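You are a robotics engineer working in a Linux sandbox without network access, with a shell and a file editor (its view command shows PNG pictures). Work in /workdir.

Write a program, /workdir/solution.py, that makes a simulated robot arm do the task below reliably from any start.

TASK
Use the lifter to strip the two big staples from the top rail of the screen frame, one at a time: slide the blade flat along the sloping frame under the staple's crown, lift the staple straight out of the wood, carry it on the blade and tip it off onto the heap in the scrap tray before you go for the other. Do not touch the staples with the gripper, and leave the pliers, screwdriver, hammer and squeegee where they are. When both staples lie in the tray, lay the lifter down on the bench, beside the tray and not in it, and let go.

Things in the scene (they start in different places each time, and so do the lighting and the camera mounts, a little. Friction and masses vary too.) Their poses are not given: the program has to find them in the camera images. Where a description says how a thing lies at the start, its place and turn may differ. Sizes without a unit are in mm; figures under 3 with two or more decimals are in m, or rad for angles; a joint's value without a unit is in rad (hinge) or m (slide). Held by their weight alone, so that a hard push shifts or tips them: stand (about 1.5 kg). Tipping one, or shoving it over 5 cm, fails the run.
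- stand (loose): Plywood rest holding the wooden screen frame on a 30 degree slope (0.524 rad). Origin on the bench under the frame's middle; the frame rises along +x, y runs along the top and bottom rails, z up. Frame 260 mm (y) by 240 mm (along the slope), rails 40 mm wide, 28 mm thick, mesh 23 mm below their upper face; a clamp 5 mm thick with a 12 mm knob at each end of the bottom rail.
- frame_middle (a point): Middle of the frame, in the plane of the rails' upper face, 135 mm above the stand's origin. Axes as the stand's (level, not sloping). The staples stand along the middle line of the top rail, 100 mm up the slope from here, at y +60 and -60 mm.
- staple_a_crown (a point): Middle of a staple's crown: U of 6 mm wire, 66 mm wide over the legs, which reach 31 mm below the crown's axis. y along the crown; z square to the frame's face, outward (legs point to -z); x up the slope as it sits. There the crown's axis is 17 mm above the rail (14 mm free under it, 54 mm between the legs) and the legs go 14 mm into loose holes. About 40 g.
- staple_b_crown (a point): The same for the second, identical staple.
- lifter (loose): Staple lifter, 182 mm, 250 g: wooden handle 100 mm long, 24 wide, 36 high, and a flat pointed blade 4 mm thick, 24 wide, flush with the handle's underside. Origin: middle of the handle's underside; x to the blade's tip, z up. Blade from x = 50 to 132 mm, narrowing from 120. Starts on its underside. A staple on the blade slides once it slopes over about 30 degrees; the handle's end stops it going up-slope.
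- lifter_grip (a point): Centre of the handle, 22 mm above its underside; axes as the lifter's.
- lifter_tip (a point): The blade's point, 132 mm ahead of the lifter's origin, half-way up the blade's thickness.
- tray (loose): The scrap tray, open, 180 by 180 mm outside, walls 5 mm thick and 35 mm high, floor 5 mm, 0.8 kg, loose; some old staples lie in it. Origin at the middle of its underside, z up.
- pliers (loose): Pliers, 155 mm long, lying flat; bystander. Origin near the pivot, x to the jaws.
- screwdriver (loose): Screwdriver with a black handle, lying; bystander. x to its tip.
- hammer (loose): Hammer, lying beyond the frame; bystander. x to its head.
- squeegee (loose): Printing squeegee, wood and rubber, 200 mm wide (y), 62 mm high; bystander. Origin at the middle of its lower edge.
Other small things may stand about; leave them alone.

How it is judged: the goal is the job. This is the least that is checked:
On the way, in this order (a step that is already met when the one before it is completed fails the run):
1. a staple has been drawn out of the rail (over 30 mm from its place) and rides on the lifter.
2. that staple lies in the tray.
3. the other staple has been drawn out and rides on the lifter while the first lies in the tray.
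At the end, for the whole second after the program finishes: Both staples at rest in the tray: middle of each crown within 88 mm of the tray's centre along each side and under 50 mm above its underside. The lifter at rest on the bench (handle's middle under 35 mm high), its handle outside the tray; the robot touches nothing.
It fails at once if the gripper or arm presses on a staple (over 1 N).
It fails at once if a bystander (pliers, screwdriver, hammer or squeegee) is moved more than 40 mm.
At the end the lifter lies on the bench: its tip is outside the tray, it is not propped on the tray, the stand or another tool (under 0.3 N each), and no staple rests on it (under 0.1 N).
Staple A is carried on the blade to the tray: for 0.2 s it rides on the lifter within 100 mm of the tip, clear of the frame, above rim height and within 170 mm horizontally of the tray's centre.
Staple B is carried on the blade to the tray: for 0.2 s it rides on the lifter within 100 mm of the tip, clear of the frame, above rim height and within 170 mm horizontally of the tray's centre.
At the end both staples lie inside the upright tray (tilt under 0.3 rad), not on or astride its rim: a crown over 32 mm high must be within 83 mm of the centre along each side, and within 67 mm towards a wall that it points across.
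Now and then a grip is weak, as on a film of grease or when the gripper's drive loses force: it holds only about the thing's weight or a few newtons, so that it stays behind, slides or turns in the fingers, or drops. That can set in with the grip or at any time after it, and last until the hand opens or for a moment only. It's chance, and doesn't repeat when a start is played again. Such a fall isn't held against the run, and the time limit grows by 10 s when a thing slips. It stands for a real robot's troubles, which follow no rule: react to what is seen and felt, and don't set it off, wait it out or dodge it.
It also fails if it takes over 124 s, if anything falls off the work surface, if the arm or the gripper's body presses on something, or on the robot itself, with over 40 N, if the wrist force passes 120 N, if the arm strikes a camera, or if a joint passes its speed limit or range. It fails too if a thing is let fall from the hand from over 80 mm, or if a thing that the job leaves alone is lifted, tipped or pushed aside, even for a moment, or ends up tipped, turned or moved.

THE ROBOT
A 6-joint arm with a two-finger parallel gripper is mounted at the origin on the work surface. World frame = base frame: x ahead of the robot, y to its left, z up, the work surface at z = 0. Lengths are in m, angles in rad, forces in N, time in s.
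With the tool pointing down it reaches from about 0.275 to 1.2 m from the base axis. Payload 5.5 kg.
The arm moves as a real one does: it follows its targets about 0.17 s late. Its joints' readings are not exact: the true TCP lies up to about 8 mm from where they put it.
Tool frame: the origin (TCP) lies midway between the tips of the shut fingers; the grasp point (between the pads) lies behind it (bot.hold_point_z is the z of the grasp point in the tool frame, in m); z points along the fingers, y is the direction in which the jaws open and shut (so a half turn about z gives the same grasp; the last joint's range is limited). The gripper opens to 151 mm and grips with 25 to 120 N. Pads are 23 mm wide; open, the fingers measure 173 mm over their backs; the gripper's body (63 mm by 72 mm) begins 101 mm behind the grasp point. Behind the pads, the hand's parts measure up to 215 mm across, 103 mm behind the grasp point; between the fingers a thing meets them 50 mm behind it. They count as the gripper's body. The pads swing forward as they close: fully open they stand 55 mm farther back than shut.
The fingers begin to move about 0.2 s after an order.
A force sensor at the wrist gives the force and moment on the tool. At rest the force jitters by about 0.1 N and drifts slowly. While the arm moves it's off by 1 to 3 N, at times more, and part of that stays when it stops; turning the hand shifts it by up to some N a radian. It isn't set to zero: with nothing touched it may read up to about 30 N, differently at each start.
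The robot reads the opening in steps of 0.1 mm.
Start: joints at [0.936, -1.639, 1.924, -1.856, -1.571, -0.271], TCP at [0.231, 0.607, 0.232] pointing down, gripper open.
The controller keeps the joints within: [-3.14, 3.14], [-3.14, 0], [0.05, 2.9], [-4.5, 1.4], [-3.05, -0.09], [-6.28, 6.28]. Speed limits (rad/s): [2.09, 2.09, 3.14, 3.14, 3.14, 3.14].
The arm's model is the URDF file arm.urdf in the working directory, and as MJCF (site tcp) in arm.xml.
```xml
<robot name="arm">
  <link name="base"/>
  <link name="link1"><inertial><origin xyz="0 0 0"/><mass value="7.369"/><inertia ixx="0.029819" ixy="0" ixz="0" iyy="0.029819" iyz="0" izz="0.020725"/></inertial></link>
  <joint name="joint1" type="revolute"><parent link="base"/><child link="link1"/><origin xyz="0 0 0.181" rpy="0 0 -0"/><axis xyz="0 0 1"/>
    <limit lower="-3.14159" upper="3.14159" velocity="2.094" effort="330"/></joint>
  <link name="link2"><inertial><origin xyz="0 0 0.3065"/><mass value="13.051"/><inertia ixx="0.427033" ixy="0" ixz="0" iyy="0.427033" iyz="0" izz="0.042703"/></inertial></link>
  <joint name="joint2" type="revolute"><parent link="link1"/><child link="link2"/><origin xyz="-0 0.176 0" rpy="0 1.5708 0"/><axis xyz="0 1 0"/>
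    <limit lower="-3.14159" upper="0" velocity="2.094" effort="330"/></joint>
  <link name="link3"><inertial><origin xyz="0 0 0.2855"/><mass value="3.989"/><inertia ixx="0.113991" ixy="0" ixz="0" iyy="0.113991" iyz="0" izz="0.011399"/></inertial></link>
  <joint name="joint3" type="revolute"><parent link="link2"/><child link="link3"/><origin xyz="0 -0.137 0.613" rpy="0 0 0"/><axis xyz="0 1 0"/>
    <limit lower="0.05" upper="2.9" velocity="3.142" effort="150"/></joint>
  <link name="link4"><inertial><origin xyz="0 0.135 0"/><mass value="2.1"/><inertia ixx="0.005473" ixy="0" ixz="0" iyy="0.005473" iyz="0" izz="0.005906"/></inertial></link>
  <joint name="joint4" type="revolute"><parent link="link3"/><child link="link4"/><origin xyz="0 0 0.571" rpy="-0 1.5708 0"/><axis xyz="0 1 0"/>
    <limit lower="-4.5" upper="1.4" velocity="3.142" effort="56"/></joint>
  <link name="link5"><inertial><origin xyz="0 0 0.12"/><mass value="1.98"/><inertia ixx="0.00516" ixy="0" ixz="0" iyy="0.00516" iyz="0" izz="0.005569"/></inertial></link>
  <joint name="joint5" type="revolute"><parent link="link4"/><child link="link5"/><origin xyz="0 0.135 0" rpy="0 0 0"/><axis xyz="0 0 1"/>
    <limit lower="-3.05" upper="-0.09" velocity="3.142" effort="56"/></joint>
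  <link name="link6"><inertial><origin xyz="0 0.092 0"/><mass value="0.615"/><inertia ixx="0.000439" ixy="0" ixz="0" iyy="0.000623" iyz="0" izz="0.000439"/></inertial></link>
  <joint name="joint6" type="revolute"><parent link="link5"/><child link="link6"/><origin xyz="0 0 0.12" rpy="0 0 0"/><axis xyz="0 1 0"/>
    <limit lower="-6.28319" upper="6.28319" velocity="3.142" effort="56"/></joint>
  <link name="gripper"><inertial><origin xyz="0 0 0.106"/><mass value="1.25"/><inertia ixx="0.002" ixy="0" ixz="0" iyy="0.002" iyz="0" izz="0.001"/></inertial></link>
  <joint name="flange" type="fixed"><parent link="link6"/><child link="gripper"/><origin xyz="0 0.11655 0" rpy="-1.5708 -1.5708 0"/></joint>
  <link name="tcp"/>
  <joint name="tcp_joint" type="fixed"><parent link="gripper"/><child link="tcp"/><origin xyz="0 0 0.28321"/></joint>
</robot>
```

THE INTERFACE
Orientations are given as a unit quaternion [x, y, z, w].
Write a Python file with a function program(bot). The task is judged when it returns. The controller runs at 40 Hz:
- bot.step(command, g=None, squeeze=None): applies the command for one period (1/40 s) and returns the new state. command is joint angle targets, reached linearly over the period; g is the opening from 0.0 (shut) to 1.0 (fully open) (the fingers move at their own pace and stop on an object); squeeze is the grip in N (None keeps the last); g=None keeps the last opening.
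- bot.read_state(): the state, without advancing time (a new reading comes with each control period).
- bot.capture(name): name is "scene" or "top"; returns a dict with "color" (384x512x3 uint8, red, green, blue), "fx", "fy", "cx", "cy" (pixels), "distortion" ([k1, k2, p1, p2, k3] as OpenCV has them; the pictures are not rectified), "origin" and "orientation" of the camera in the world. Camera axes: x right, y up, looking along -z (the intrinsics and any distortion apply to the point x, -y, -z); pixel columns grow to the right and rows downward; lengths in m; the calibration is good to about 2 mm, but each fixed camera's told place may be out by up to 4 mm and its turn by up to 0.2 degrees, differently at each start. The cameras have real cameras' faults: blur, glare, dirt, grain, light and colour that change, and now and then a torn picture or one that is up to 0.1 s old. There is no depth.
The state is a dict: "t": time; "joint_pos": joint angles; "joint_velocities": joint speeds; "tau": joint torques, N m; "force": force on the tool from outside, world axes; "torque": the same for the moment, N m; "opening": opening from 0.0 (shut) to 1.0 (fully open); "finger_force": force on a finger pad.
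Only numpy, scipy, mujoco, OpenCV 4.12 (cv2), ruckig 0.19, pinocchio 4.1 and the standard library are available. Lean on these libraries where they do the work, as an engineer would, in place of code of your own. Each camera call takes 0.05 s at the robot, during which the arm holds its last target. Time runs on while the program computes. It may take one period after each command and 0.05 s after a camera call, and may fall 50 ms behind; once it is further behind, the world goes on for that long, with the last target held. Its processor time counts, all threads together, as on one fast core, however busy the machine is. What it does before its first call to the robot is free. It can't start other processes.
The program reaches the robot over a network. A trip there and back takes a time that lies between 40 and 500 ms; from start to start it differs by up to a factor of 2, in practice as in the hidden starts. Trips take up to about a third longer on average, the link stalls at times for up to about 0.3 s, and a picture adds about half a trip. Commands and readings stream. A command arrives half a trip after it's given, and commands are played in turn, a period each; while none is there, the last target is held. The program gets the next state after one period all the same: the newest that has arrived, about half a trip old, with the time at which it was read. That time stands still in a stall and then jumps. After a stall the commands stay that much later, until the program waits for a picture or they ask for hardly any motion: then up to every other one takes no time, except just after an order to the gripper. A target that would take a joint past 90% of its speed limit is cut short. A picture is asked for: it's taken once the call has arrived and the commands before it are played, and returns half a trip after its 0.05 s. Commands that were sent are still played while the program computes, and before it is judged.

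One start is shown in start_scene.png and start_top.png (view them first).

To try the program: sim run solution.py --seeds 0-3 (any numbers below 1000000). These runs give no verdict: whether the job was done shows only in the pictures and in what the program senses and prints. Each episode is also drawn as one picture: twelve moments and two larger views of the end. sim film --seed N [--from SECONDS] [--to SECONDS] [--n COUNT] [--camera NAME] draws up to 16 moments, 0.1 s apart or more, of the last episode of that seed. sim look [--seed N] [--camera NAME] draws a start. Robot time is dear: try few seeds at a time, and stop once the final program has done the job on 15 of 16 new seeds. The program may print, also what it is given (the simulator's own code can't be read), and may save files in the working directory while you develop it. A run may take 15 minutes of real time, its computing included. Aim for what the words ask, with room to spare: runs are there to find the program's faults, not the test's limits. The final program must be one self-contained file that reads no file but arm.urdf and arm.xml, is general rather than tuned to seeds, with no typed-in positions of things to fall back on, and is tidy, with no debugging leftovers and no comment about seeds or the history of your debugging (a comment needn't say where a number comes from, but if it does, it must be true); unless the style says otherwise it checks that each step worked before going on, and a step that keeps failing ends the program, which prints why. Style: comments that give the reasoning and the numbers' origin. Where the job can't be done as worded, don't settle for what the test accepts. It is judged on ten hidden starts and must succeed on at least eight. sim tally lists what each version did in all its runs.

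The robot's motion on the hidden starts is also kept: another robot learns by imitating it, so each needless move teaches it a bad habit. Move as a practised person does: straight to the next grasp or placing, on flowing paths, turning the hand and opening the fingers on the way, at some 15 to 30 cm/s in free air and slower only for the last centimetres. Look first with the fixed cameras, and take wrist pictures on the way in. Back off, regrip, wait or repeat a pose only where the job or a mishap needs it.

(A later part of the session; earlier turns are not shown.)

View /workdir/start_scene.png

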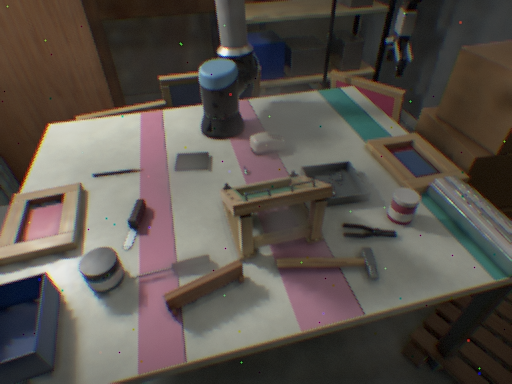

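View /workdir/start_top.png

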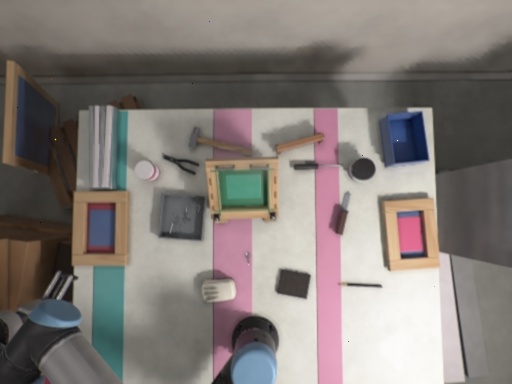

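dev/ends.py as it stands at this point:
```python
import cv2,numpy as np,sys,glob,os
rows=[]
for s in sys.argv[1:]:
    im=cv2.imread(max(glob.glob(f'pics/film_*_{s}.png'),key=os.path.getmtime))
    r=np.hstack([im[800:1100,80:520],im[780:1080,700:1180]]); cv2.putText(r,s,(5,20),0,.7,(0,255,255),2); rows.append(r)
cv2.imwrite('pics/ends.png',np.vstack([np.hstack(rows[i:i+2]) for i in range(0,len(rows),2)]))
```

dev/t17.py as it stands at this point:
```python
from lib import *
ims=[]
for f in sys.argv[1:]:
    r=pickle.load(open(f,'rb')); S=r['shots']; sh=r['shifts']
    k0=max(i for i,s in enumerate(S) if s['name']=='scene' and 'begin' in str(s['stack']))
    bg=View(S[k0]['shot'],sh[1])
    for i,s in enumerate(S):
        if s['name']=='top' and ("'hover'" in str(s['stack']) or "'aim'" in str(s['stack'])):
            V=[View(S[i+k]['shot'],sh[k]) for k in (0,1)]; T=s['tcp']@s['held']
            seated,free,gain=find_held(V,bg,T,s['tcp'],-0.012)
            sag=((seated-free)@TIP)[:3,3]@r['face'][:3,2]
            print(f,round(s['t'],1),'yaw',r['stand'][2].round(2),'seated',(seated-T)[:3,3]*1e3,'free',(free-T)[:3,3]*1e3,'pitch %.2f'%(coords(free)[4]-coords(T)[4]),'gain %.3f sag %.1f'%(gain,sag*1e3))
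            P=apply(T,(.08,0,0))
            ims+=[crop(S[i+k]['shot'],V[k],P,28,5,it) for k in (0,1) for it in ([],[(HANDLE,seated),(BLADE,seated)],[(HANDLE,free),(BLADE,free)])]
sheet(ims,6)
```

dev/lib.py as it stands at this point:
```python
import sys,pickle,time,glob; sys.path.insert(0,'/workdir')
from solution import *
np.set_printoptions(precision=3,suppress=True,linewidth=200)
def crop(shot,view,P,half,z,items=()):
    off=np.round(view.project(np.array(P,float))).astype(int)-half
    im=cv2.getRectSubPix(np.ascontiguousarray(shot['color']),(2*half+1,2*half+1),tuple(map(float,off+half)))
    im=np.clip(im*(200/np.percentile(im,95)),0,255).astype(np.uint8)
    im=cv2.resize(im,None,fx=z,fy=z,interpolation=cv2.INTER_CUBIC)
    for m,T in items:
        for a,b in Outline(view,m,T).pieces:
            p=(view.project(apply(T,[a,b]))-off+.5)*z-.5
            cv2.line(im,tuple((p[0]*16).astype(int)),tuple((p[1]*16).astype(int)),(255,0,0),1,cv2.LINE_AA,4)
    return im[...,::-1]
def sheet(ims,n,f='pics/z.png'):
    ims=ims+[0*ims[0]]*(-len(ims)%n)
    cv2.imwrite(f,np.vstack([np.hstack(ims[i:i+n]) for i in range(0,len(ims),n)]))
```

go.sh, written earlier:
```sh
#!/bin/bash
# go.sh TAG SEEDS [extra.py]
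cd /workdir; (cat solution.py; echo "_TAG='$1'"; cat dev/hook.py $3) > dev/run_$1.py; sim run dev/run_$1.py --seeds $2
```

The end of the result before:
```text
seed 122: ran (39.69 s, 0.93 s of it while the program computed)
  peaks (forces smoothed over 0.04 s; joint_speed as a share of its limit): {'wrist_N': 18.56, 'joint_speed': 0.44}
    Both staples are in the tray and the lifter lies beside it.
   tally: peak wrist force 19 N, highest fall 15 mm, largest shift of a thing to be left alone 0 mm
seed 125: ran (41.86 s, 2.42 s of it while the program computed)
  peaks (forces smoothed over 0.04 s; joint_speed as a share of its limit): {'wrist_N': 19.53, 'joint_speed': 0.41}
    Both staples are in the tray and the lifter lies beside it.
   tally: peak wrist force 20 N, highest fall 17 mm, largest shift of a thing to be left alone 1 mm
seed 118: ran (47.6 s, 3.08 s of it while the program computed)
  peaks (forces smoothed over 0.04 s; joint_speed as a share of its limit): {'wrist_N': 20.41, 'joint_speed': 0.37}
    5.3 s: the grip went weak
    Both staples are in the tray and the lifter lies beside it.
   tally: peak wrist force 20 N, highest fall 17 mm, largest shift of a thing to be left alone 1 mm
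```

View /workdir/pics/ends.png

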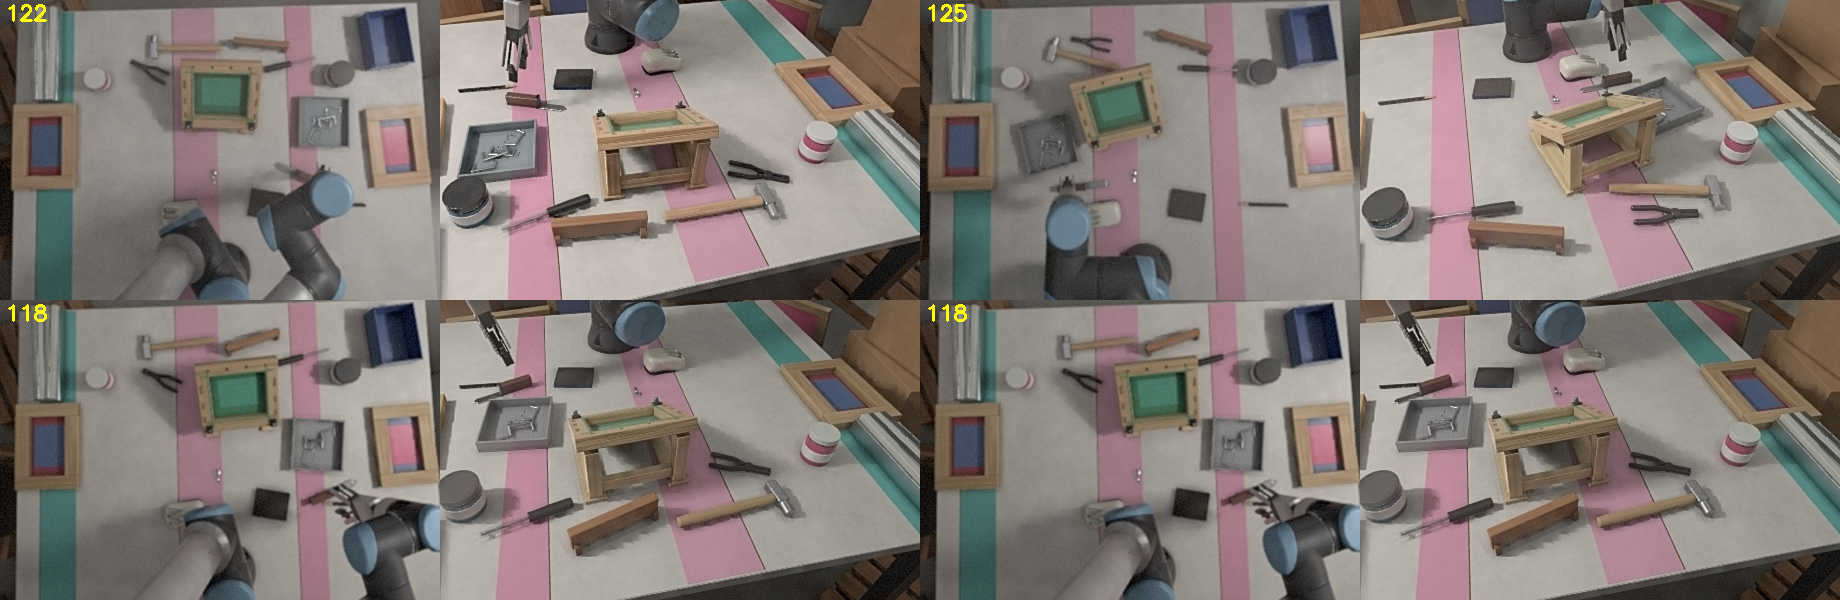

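```bash
cd /workdir && sim run solution.py --seeds 130-135 | grep -v -E "drawn|printed"; sim tally | tail -1; python dev/ends.py 130 131 132 133 134 135
```

View /workdir/pics/ends.png

```text
seed 130: ran (39.78 s, 0.99 s of it while the program computed)
  peaks (forces smoothed over 0.04 s; joint_speed as a share of its limit): {'wrist_N': 20.79, 'joint_speed': 0.35}
    Both staples are in the tray and the lifter lies beside it.
seed 131: ran (47.46 s, 3.21 s of it while the program computed)
  peaks (forces smoothed over 0.04 s; joint_speed as a share of its limit): {'wrist_N': 20.84, 'joint_speed': 0.45}
    7.3 s: the grip went weak
    Both staples are in the tray and the lifter lies beside it.
seed 132: ran (38.2 s, 0.95 s of it while the program computed)
  peaks (forces smoothed over 0.04 s; joint_speed as a share of its limit): {'wrist_N': 24.94, 'joint_speed': 0.37}
    Both staples are in the tray and the lifter lies beside it.
seed 133: ran (38.53 s, 0.96 s of it while the program computed)
  peaks (forces smoothed over 0.04 s; joint_speed as a share of its limit): {'wrist_N': 19.34, 'joint_speed': 0.38}
    Both staples are in the tray and the lifter lies beside it.
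seed 134: ran (38.03 s, 0.99 s of it while the program computed)
  peaks (forces smoothed over 0.04 s; joint_speed as a share of its limit): {'wrist_N': 20.57, 'joint_speed': 0.36}
    Both staples are in the tray and the lifter lies beside it.
seed 135: ran (39.08 s, 0.99 s of it while the program computed)
  peaks (forces smoothed over 0.04 s; joint_speed as a share of its limit): {'wrist_N': 19.87, 'joint_speed': 0.42}
    Both staples are in the tray and the lifter lies beside it.
6 run
version 17, solution.py as it stands: 9 runs, on seeds 118,122,125,130-135; peak wrist force 25 N, highest fall 27 mm, largest shift of a thing to be left alone 4 mm
```

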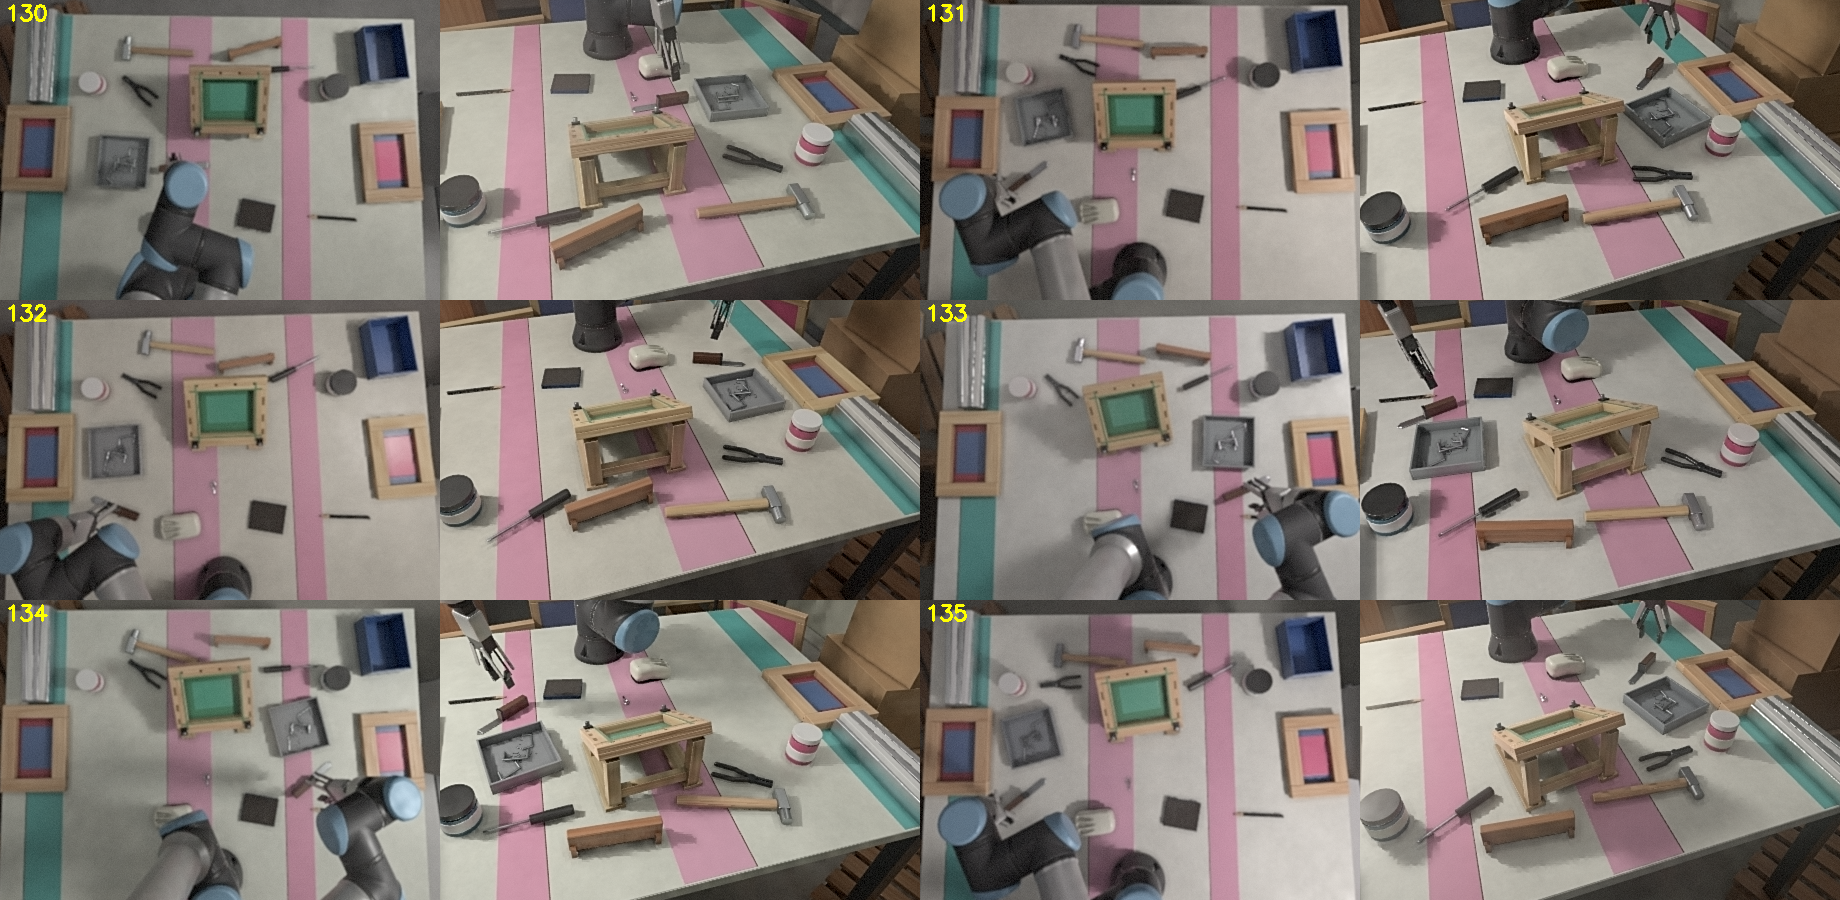

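```bash
cd /workdir && sim run solution.py --seeds 136-141 | grep -v -E "drawn|printed"; sim tally | tail -1; python dev/ends.py 136 137 138 139 140 141
```

View /workdir/pics/ends.png

```text
seed 136: ran (41.27 s, 1.0 s of it while the program computed)
  peaks (forces smoothed over 0.04 s; joint_speed as a share of its limit): {'wrist_N': 20.9, 'joint_speed': 0.42}
    Both staples are in the tray and the lifter lies beside it.
seed 137: ran (37.71 s, 0.97 s of it while the program computed)
  peaks (forces smoothed over 0.04 s; joint_speed as a share of its limit): {'wrist_N': 18.76, 'joint_speed': 0.38}
    Both staples are in the tray and the lifter lies beside it.
seed 138: ran (39.56 s, 1.0 s of it while the program computed)
  peaks (forces smoothed over 0.04 s; joint_speed as a share of its limit): {'wrist_N': 22.06, 'joint_speed': 0.36}
    Both staples are in the tray and the lifter lies beside it.
seed 139: ran (65.44 s, 2.93 s of it while the program computed)
  peaks (forces smoothed over 0.04 s; joint_speed as a share of its limit): {'wrist_N': 41.51, 'joint_speed': 0.36}
    16.5 s: the blade is blocked
    Both staples are in the tray and the lifter lies beside it.
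seed 140: ran (40.31 s, 0.87 s of it while the program computed)
  peaks (forces smoothed over 0.04 s; joint_speed as a share of its limit): {'wrist_N': 23.43, 'joint_speed': 0.42}
    Both staples are in the tray and the lifter lies beside it.
seed 141: ran (40.24 s, 0.97 s of it while the program computed)
  peaks (forces smoothed over 0.04 s; joint_speed as a share of its limit): {'wrist_N': 16.86, 'joint_speed': 0.44}
    Both staples are in the tray and the lifter lies beside it.
6 run
version 17, solution.py as it stands: 15 runs, on seeds 118,122,125,130-141; peak wrist force 42 N, highest fall 27 mm, largest shift of a thing to be left alone 18 mm
```

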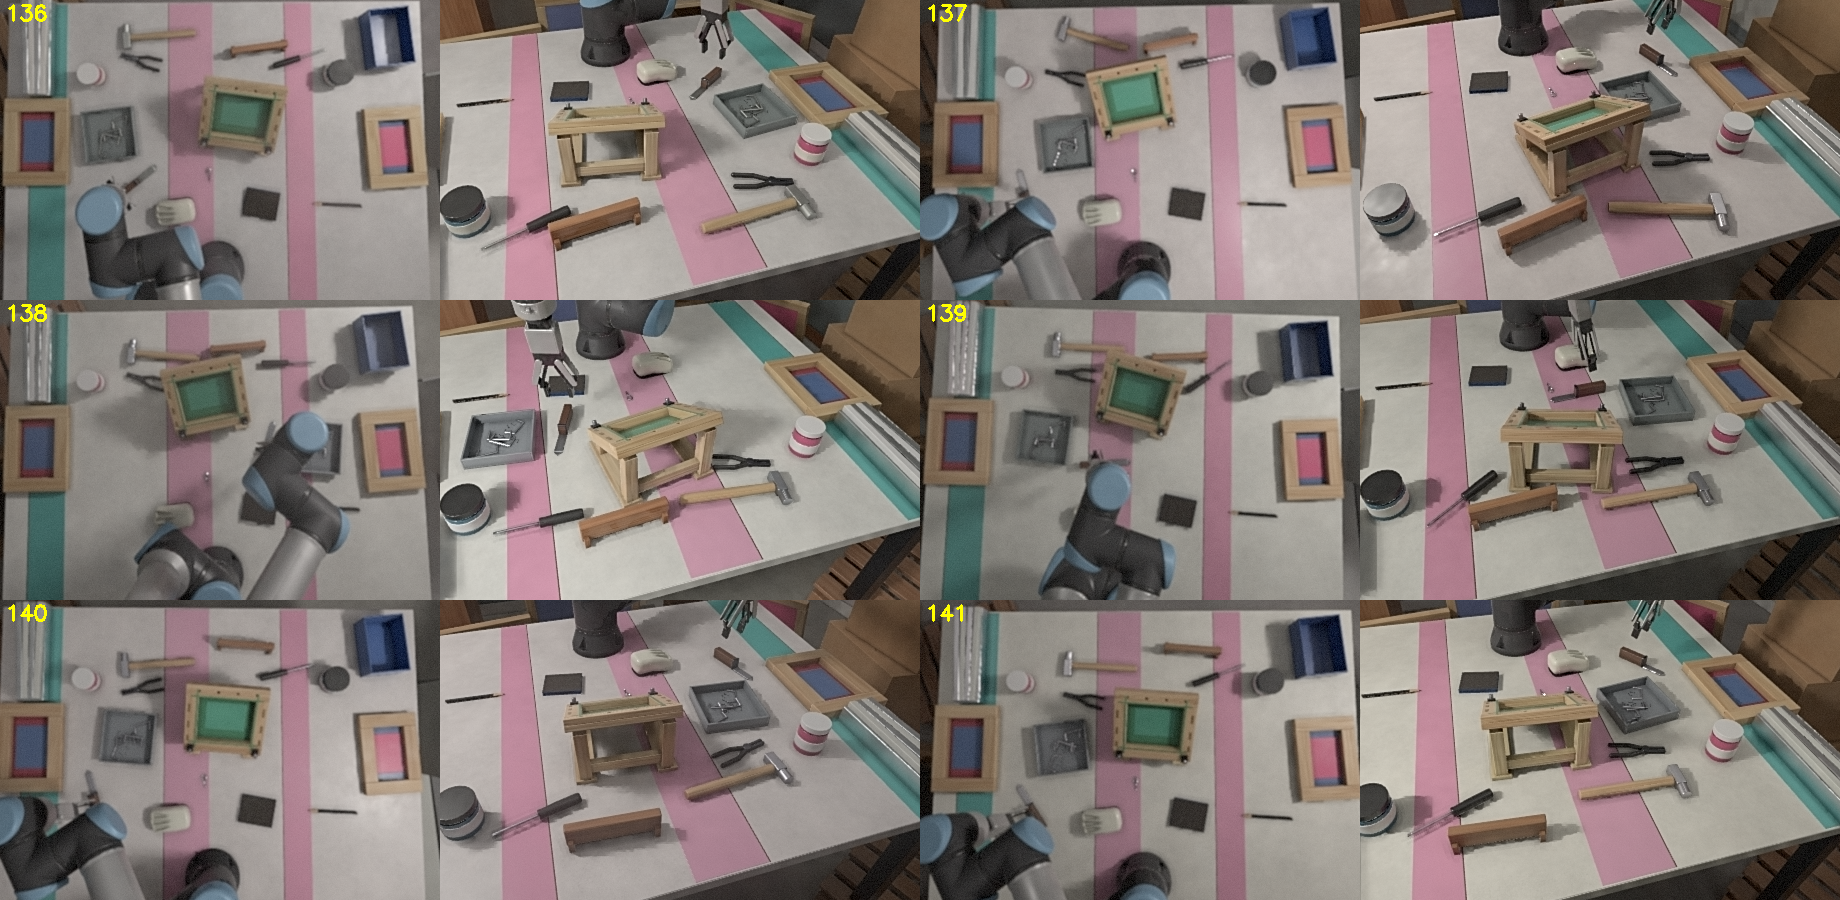

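```bash
cd /workdir && for c in top scene; do p=$(sim film --seed 139 --from 0 --to 200 --n 2 --camera $c | sed 's/picture: //'); cp $p pics/fl/${c}_139.png; done; p=$(sim film --seed 139 --from 13.5 --to 16.5 --n 4 --camera scene | sed 's/picture: //'); cp $p pics/p139.png; dev/go.sh h 139 dev/stop.py | grep -v drawn; python dev/t17.py data/h_*.pkl; cat > dev/t20.py <<'E'
from lib import *
class B:
    def read_state(s): return dict(joint_pos=np.zeros(6))
arm=Arm(B())
r=pickle.load(open(sys.argv[1],'rb')); L=r['log']; S=r['shots']; inv=np.linalg.inv(r['face'])
s=[s for s in S if 'hover' in str(s['stack'])][0]; n=s['n']; F0=L[n+1]['force']
for l in L[n:n+200:4]:
    print(round(l['t'],2),(inv@arm.fk(l['cmd'])@s['held']@TIP)[:3,3]*1e3,(inv@arm.fk(l['joint_pos'])@s['held']@TIP)[:3,3]*1e3,inv[:3,:3]@(l['force']-F0),round(l['finger_force']))
E
python dev/t20.py data/h_*.pkl
```

View /workdir/pics/z.png

View /workdir/pics/p139.png

```text
seed 139: ran (41.55 s, 0.94 s of it while the program computed)
  peaks (forces smoothed over 0.04 s; joint_speed as a share of its limit): {'wrist_N': 25.13, 'joint_speed': 0.36}
  printed:
    Both staples are in the tray and the lifter lies beside it.
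    peaks [(7.0, 42)]
    /workdir/data/h_524992.pkl
1 run
data/h_524992.pkl 9.3 yaw -0.18 seated [ 0.792 -0.688  0.   ] free [ 0.128 -0.638 -1.311] pitch -0.00 gain -0.001 sag 0.7
data/h_524992.pkl 22.5 yaw -0.18 seated [-0.577  0.546  0.   ] free [-1.386  0.28  -1.484] pitch 0.00 gain 0.004 sag 1.5
10.56 [59.987 40.014 27.999] [59.566 40.029 27.771] [-0.095 -0.016 -0.05 ] 81
10.65 [60.203 40.23  27.834] [59.57  40.031 27.774] [ 0.01   0.045 -0.009] 81
10.75 [61.804 41.829 26.623] [59.569 40.031 27.773] [-0.049  0.097 -0.01 ] 81
10.86 [65.453 45.494 23.844] [59.568 40.03  27.772] [-0.079  0.139  0.004] 81
10.96 [70.126 50.229 20.257] [59.568 40.031 27.772] [-0.06   0.028 -0.037] 81
11.06 [74.834 54.97  16.631] [59.595 40.052 27.755] [-0.173  0.015 -0.022] 81
11.12 [78.964 58.681 13.383] [59.771 40.212 27.616] [-0.452 -0.224  0.012] 81
11.23 [81.967 60.314 10.905] [61.065 41.537 26.61 ] [-0.777 -0.154  0.278] 81
11.31 [84.218 60.534  8.956] [63.088 43.515 25.131] [-0.458 -0.204  0.692] 81
11.45 [86.245 60.533  7.144] [68.738 49.148 20.872] [-0.067 -0.181  0.061] 81
11.56 [87.591 60.532  5.68 ] [73.558 53.929 17.149] [ 0.222  0.32  -0.011] 81
11.63 [87.927 60.532  4.738] [76.629 56.721 14.721] [ 0.237  0.497 -0.365] 81
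11.77 [87.753 60.532  4.061] [80.883 59.54  11.209] [ 0.091  0.138 -0.351] 81
11.87 [87.535 60.532  3.406] [82.887 60.24   9.475] [-0.13   0.215 -0.303] 81
11.92 [87.317 60.532  2.752] [83.85  60.382  8.646] [-0.185  0.33   0.066] 81
12.0 [87.099 60.532  2.097] [85.369 60.48   7.276] [ 0.123  0.135 -0.145] 81
12.17 [86.881 60.532  1.443] [87.113 60.521  5.139] [-0.07   0.244 -0.118] 81
12.24 [86.663 60.532  0.788] [87.266 60.525  4.465] [-0.232  0.297 -0.172] 81
12.37 [86.444 60.532  0.134] [87.169 60.533  3.546] [-0.102  0.256  0.189] 81
12.46 [86.226 60.532 -0.521] [87.006 60.535  2.93 ] [0.009 0.296 0.232] 81
12.55 [86.008 60.532 -1.175] [86.818 60.536  2.325] [-0.194  0.282  0.09 ] 81
12.66 [85.79  60.532 -1.83 ] [86.586 60.534  1.616] [-0.131 -0.013  0.182] 81
12.75 [85.572 60.532 -2.483] [86.387 60.537  1.016] [-0.229  0.06   0.054] 81
12.85 [85.373 60.532 -3.08 ] [86.17  60.537  0.361] [0.101 0.191 0.05 ] 81
12.95 [85.252 60.532 -3.444] [86.03  60.536 -0.253] [-0.014  0.191  1.009] 81
13.03 [85.255 60.532 -3.44 ] [85.91  60.54  -0.753] [-0.264  0.193  2.685] 81
13.17 [85.49  60.532 -2.829] [85.715 60.546 -1.552] [-0.691  0.169  4.589] 81
13.27 [86.201 60.532 -1.155] [85.571 60.551 -2.15 ] [-1.103  0.128  6.094] 82
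13.34 [87.783 60.532  0.704] [85.471 60.552 -2.574] [-1.345  0.164  7.079] 82
13.46 [90.571 60.532  1.554] [85.349 60.558 -3.081] [-1.415  0.362  8.084] 82
13.57 [94.151 60.532  1.659] [85.358 60.558 -3.101] [-1.656  0.327  8.031] 82
13.63 [98.17  60.532  1.662] [85.414 60.555 -2.751] [-1.547  0.199  7.145] 82
13.76 [103.076  60.531   1.671] [85.945 60.557 -1.263] [-2.256  0.164  3.307] 81
13.8 [108.763  60.531   1.672] [86.492 60.557 -0.638] [-1.327  0.457  1.982] 81
13.95 [114.643  60.531   1.672] [90.093 60.533  0.975] [-0.406  0.194  0.368] 81
14.05 [120.526  60.531   1.671] [93.341 60.531  1.281] [-0.564  0.191  0.548] 81
14.17 [126.408  60.531   1.671] [97.876 60.56   1.341] [-0.373  0.232  0.039] 81
14.27 [132.291  60.531   1.671] [102.589  60.573   1.381] [-0.166  0.053 -0.22 ] 81
14.32 [138.173  60.531   1.67 ] [105.279  60.556   1.394] [-0.559  0.296  0.248] 81
14.45 [143.79   60.532   1.924] [111.795  60.539   1.362] [-0.361  0.185  0.077] 81
14.54 [147.709  60.532   3.827] [117.097  60.533   1.422] [0.021 0.196 0.048] 81
14.67 [149.105  60.532   8.196] [124.403  60.531   1.432] [-0.254  0.091 -0.134] 81
14.75 [149.217  60.532  13.803] [129.296  60.536   1.431] [-0.283  0.121  0.047] 81
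14.81 [149.217  60.531  19.518] [132.725  60.533   1.432] [-0.028  0.483  0.197] 81
14.97 [149.219  60.531  25.333] [141.603  60.52    1.877] [ 0.245  0.243 -0.129] 81
15.03 [149.236  60.531  32.316] [144.489  60.509   2.821] [ 0.324  0.345 -0.569] 81
15.13 [149.258  60.53   41.551] [147.173  60.498   5.868] [ 0.283  0.31  -0.11 ] 81
15.26 [149.233  60.531  50.725] [148.365  60.496  11.807] [ 0.212 -0.059 -0.51 ] 81
15.35 [149.198  60.532  55.663] [148.609  60.493  16.809] [-0.136  0.501 -0.312] 81
15.43 [149.192  60.532  56.656] [148.674  60.521  21.585] [-0.497 -0.063 -0.847] 81
```

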